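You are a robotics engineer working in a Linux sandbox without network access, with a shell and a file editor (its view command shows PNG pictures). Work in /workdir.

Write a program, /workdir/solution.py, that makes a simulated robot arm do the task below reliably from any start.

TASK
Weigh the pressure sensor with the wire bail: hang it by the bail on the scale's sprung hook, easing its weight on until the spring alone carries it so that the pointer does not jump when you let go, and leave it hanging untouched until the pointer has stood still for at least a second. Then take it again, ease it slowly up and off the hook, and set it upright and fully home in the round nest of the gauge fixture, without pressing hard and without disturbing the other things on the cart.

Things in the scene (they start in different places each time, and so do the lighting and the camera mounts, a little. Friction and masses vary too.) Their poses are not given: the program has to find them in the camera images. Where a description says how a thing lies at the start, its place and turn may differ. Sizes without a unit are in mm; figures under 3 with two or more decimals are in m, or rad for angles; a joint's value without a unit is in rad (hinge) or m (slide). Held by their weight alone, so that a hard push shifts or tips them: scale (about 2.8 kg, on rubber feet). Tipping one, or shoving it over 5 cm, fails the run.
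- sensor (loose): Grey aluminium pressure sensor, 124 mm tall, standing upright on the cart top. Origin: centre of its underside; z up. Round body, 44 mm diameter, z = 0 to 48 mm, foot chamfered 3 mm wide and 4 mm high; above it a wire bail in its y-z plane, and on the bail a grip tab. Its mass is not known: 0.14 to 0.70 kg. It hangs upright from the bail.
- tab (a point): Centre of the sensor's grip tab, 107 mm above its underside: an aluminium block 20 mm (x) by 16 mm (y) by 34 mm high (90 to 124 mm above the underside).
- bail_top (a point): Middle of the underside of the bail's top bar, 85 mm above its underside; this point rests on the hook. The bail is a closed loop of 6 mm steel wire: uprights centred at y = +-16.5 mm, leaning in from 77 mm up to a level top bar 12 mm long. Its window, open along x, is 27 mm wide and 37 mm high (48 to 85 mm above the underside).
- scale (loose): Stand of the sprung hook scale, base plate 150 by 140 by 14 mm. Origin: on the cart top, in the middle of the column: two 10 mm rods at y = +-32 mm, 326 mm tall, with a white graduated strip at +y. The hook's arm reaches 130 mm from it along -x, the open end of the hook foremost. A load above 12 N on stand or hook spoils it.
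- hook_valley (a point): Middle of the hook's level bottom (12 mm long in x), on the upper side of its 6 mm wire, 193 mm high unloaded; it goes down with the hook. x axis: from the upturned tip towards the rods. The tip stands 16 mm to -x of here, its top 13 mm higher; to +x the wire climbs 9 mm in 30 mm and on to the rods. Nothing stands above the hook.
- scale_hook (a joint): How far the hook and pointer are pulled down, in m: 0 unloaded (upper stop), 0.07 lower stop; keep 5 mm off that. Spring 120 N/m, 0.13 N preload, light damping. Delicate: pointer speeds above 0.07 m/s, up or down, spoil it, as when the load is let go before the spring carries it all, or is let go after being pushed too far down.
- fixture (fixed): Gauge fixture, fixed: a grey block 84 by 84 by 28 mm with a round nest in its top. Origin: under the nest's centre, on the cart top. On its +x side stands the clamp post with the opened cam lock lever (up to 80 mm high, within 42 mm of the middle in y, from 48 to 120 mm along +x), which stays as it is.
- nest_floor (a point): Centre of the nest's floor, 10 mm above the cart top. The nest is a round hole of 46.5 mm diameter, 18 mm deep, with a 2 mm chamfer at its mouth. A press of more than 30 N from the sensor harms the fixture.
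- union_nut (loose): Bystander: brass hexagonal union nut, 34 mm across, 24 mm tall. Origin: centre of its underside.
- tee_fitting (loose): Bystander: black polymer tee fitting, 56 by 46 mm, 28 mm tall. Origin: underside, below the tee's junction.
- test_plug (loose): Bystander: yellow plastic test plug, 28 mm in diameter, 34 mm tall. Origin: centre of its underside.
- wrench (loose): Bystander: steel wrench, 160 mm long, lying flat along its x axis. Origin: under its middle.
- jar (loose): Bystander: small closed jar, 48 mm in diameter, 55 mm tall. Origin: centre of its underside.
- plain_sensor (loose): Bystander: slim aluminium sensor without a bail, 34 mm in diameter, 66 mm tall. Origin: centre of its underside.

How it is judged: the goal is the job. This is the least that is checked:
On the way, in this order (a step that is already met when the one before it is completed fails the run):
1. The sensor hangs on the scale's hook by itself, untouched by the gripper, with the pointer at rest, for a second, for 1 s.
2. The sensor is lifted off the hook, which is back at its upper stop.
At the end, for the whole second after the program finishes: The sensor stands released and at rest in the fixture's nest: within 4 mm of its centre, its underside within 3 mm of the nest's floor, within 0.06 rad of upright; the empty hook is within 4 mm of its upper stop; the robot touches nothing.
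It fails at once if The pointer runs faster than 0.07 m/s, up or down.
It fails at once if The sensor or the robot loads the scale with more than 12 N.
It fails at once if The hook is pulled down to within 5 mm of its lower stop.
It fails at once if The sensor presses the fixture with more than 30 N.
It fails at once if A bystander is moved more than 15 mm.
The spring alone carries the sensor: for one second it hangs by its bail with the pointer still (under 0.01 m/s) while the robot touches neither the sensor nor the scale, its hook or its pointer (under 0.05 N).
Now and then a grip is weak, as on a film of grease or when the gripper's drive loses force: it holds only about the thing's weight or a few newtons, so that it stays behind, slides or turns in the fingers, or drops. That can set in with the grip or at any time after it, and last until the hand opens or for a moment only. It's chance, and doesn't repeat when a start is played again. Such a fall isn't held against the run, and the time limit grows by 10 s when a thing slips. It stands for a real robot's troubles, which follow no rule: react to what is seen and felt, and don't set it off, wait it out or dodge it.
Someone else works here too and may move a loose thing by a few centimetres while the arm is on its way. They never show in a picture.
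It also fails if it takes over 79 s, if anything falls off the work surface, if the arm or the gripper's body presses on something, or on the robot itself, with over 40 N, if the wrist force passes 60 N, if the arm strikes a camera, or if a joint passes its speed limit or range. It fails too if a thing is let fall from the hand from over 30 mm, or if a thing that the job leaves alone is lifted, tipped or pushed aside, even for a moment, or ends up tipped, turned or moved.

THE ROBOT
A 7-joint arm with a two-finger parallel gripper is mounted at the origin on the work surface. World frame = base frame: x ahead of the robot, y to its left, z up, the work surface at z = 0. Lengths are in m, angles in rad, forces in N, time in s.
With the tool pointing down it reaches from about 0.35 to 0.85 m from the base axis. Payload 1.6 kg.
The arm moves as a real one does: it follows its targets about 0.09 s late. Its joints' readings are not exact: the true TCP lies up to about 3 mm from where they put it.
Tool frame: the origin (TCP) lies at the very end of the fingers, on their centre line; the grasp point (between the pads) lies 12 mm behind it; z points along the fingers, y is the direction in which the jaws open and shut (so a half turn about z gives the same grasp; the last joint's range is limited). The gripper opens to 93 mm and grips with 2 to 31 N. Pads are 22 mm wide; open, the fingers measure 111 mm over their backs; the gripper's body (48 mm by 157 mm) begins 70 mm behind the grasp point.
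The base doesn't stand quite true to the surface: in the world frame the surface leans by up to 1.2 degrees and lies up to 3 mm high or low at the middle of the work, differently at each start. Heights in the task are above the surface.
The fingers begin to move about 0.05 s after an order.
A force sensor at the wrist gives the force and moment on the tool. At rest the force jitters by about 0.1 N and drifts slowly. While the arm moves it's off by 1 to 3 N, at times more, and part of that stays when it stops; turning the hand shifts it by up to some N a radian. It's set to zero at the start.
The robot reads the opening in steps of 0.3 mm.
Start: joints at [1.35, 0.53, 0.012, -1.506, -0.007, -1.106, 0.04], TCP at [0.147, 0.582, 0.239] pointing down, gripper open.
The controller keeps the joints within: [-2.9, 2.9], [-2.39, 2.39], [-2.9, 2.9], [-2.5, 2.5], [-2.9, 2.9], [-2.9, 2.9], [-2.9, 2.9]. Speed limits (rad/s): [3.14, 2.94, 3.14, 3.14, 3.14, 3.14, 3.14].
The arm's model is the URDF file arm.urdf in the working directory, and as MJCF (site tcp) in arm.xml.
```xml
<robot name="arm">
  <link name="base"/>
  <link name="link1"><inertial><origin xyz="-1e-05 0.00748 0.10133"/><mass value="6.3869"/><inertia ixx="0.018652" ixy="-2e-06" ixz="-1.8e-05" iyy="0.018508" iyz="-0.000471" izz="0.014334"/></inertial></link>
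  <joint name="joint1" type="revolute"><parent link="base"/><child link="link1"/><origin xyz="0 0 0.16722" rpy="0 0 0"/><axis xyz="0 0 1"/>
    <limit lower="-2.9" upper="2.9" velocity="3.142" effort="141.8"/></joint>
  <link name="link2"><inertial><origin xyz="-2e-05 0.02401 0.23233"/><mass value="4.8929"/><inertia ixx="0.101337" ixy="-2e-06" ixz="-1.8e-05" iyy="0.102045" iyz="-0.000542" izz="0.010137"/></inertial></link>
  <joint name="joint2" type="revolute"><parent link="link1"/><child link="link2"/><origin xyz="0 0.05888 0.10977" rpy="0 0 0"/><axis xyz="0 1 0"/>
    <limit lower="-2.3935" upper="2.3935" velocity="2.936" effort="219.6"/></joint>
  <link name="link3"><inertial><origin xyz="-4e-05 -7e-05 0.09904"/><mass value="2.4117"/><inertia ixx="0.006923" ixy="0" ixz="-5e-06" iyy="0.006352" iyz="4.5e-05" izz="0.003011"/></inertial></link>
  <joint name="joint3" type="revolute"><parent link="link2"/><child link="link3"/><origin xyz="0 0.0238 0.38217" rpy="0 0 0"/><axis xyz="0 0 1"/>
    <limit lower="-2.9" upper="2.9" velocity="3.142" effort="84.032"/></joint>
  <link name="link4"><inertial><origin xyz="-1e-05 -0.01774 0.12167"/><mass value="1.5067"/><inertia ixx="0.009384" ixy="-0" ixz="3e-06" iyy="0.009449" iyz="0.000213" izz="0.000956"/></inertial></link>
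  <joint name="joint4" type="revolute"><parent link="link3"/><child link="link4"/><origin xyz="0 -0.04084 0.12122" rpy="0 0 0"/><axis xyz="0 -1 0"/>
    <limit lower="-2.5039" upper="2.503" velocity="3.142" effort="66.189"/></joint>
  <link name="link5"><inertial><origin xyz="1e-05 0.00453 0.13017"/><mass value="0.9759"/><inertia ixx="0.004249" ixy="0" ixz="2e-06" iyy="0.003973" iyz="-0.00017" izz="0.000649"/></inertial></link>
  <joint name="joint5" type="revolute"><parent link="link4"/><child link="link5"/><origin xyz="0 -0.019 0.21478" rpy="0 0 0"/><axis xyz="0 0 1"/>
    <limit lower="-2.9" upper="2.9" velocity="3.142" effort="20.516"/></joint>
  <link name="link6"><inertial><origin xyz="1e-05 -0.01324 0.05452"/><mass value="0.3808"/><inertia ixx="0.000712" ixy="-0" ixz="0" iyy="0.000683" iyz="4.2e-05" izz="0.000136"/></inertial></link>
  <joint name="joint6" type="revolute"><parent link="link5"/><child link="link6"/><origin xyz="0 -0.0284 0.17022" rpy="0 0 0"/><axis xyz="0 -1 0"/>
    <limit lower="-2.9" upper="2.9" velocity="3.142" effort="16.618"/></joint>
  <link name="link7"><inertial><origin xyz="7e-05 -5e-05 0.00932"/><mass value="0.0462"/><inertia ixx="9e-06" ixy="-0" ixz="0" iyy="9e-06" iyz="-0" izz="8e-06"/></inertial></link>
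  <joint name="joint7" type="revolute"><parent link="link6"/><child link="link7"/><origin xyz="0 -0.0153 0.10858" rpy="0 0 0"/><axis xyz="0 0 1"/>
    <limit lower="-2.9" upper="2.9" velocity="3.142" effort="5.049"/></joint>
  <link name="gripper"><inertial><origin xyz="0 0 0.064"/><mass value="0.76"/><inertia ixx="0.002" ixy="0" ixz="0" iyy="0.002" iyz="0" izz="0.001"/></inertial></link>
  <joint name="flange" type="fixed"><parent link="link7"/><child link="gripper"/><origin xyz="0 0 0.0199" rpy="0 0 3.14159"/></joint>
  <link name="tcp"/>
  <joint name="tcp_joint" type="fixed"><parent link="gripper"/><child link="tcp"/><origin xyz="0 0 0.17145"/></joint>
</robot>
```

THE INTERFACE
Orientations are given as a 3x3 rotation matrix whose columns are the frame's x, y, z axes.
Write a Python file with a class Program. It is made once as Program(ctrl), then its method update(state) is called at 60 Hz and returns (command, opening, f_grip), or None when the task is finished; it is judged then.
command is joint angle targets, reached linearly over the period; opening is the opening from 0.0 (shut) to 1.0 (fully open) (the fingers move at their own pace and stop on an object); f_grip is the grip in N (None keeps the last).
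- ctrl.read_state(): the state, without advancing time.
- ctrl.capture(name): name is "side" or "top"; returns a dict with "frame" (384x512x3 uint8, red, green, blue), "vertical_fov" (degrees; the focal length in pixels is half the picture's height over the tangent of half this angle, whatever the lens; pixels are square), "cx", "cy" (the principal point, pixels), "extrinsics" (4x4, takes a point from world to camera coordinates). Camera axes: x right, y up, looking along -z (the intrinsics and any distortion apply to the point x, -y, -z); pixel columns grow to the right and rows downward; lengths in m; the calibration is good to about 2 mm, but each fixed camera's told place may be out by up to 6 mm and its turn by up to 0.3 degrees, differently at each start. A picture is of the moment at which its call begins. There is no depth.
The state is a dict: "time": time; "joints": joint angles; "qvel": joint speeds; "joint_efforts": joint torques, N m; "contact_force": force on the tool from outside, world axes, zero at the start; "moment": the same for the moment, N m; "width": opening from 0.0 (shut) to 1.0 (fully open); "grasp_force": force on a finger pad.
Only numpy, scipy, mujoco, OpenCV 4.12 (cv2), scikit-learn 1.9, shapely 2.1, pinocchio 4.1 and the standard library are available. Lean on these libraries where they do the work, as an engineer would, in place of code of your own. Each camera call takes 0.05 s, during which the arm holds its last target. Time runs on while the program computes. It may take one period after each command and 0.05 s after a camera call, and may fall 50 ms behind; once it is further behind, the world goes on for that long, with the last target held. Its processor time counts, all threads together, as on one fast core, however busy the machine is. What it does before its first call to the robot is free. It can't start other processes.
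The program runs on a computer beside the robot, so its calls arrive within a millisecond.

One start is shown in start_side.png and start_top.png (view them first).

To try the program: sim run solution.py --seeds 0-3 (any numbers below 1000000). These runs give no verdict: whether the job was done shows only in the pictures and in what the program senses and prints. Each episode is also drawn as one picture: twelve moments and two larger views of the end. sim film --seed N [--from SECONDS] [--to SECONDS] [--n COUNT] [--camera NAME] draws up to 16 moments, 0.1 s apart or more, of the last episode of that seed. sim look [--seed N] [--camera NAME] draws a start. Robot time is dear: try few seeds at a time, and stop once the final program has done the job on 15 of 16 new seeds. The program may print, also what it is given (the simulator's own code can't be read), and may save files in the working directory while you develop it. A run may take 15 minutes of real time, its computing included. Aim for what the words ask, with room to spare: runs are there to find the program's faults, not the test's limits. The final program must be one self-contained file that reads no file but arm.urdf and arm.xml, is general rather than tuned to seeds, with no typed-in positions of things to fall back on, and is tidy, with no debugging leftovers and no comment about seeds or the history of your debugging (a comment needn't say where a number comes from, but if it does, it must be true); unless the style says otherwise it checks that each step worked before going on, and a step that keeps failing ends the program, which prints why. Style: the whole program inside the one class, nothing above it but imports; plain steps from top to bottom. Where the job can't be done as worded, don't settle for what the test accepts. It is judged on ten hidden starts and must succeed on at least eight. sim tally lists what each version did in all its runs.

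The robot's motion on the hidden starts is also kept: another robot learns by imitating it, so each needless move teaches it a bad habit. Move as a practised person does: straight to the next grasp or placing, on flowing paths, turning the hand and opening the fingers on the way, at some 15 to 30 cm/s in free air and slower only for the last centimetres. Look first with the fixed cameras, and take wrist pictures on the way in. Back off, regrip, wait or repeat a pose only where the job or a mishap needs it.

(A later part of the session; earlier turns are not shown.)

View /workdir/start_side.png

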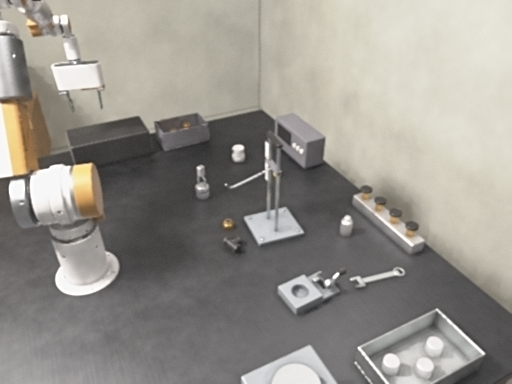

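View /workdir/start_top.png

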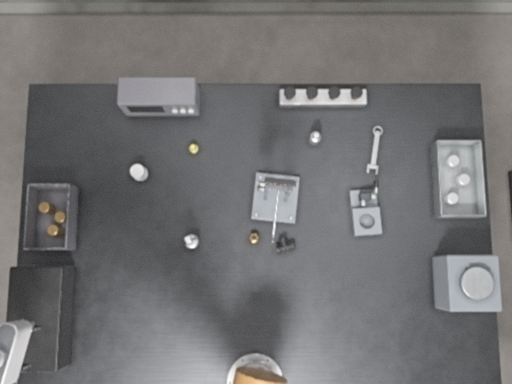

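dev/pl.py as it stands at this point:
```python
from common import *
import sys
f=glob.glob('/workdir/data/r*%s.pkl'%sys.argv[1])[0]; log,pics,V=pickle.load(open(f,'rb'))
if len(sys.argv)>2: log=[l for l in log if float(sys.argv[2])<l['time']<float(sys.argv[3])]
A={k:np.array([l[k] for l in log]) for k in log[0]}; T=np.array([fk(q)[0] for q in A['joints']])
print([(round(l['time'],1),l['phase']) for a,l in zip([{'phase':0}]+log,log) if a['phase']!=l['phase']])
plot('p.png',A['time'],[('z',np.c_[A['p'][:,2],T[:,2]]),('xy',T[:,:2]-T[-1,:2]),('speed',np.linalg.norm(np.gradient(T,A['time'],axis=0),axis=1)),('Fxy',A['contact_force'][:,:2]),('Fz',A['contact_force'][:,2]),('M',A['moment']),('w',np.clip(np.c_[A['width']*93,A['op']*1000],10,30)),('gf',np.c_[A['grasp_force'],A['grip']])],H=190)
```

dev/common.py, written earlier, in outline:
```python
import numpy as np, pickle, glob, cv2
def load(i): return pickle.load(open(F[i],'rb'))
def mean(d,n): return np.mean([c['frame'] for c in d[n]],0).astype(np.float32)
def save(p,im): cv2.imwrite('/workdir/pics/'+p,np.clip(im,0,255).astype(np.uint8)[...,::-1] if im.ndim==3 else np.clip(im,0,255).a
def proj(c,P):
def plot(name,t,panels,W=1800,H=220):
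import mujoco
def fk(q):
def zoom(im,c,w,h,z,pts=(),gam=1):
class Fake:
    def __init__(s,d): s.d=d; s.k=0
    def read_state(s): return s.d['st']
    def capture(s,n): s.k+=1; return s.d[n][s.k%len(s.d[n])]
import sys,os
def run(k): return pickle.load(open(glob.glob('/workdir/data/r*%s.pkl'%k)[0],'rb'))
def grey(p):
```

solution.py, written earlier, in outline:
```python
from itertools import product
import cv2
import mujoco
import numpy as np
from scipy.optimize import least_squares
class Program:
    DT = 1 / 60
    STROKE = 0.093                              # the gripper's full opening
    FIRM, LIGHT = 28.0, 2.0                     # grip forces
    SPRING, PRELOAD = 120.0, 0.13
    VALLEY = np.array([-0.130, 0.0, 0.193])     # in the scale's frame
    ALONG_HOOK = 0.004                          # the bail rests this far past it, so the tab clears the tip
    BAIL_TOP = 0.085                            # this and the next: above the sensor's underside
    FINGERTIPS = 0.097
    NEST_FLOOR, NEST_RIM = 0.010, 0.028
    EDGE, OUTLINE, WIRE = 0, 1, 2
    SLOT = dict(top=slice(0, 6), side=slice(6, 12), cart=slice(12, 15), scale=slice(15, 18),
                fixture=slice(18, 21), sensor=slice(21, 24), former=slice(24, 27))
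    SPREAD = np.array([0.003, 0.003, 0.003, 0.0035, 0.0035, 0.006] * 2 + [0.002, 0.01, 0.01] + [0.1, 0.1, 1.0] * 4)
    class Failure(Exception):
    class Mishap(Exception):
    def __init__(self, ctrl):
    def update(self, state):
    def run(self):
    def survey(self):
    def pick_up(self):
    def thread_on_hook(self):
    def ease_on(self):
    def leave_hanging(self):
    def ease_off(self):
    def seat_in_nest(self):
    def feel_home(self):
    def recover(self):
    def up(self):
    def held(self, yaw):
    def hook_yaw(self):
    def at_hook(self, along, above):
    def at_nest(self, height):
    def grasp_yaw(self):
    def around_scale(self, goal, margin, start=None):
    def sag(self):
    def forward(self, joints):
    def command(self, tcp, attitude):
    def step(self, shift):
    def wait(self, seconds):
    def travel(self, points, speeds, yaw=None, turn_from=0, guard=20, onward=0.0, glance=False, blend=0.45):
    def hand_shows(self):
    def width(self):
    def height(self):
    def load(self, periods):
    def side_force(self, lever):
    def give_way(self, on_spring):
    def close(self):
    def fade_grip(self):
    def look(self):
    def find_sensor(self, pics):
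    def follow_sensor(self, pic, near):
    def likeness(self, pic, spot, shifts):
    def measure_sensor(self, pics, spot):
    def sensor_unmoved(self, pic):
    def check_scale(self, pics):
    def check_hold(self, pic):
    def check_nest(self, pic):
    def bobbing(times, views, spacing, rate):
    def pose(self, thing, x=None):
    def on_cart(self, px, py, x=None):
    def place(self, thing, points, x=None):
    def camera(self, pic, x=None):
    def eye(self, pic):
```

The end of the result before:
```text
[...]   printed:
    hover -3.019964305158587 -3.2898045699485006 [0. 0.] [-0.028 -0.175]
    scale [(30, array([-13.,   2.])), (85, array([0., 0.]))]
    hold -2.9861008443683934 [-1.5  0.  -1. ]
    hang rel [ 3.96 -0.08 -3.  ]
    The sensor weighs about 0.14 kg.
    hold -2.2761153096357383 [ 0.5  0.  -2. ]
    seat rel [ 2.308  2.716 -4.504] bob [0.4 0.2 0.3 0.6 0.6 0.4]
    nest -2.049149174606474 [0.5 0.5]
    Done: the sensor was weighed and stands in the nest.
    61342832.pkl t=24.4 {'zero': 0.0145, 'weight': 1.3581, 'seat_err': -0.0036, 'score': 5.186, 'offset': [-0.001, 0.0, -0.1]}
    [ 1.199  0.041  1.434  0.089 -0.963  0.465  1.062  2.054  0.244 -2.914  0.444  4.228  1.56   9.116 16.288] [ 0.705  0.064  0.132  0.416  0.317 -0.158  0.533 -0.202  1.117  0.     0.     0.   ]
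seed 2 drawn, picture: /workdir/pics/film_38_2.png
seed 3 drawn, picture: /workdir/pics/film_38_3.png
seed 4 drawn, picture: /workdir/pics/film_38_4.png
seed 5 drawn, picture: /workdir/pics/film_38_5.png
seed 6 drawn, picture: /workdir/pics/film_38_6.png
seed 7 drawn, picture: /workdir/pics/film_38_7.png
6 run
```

```bash
cd /workdir/dev; python pl.py 23385948 5 12; cp ../pics/p.png ../pics/p1.png; python - <<'E'
from common import *
from solution import Program
P=Program(None); ims=[]
for k in ('09393981','91575795'):
    log,pics,V=run(k)
    for i,p in enumerate(pics[:8]):
        if i>5 and k[0]=='9': break
        if p['name']=='side' or i in(0,2,3):
            P.scene=pics[i+1]['scene'] if i else pics[2]['scene']
            ims.append(zoom(p['frame'],P.project(p,P.place('sensor',[0,0,.07])),56,70,6,[P.project(p,P.place('sensor',wire(P)))]))
    log,pics,V=run('76009749')
print(np.array([[l['time'],l['p'][2]*1000,l['width']*93,l['grasp_force'],l['contact_force'][2]] for l in log if 4.6<l['time']<5.5][::2]).T.round(1))
ims+=[ims[0]*0]*12
save('z.png',np.vstack([np.hstack(ims[k:k+6]) for k in(0,6)]))
E
```

View /workdir/pics/z.png

View /workdir/pics/p1.png

```text
[(5.0, 'pick_up/travel'), (5.2, 'pick_up/look'), (5.2, 'pick_up/travel'), (6.3, 'pick_up/close'), (7.2, 'thread_on_hook/travel'), (7.7, 'recover/travel'), (8.1, 'recover/wait'), (8.4, 'pick_up/travel'), (9.3, 'pick_up/look'), (9.4, 'pick_up/travel'), (10.4, 'pick_up/close'), (11.3, 'thread_on_hook/travel')]
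[[  4.6   4.6   4.7   4.7   4.8   4.8   4.8   4.8   4.9   4.9   5.    5.    5.    5.    5.1   5.1   5.2   5.2   5.2   5.2   5.3   5.3   5.4   5.4   5.4   5.4   5.5]
 [100.2 100.2 100.2 100.2 100.2 100.2 100.2 100.2 100.2 100.2 100.2 100.4 101.  102.  103.7 106.2 109.4 113.4 118.  123.  128.2 133.5 138.8 144.2 149.5 154.8 159.9]
 [ 18.3  17.5  16.4  15.8  15.8  15.8  15.8  15.8  15.8  15.8  15.8  15.8  15.8  15.8  15.8  15.8  15.8  15.8  15.8  15.8  15.8  15.8  15.8  12.5   6.1   3.1   6.4]
 [  0.2   0.2   0.2   6.7  12.   17.3  22.7  28.   28.   20.8  19.4  19.1  19.   19.   19.   19.   19.   19.   19.   19.   19.   19.   19.    0.    0.    0.    0. ]
 [  0.5  -0.    0.3   1.3  -0.9  -0.7  -1.   -1.   -1.7  -1.   -0.9  -1.1  -1.2  -1.7  -1.9  -1.8  -1.6  -1.8  -1.8  -2.1  -2.4  -2.1  -2.3  -0.5  -0.3  -1.   -0.4]]
```

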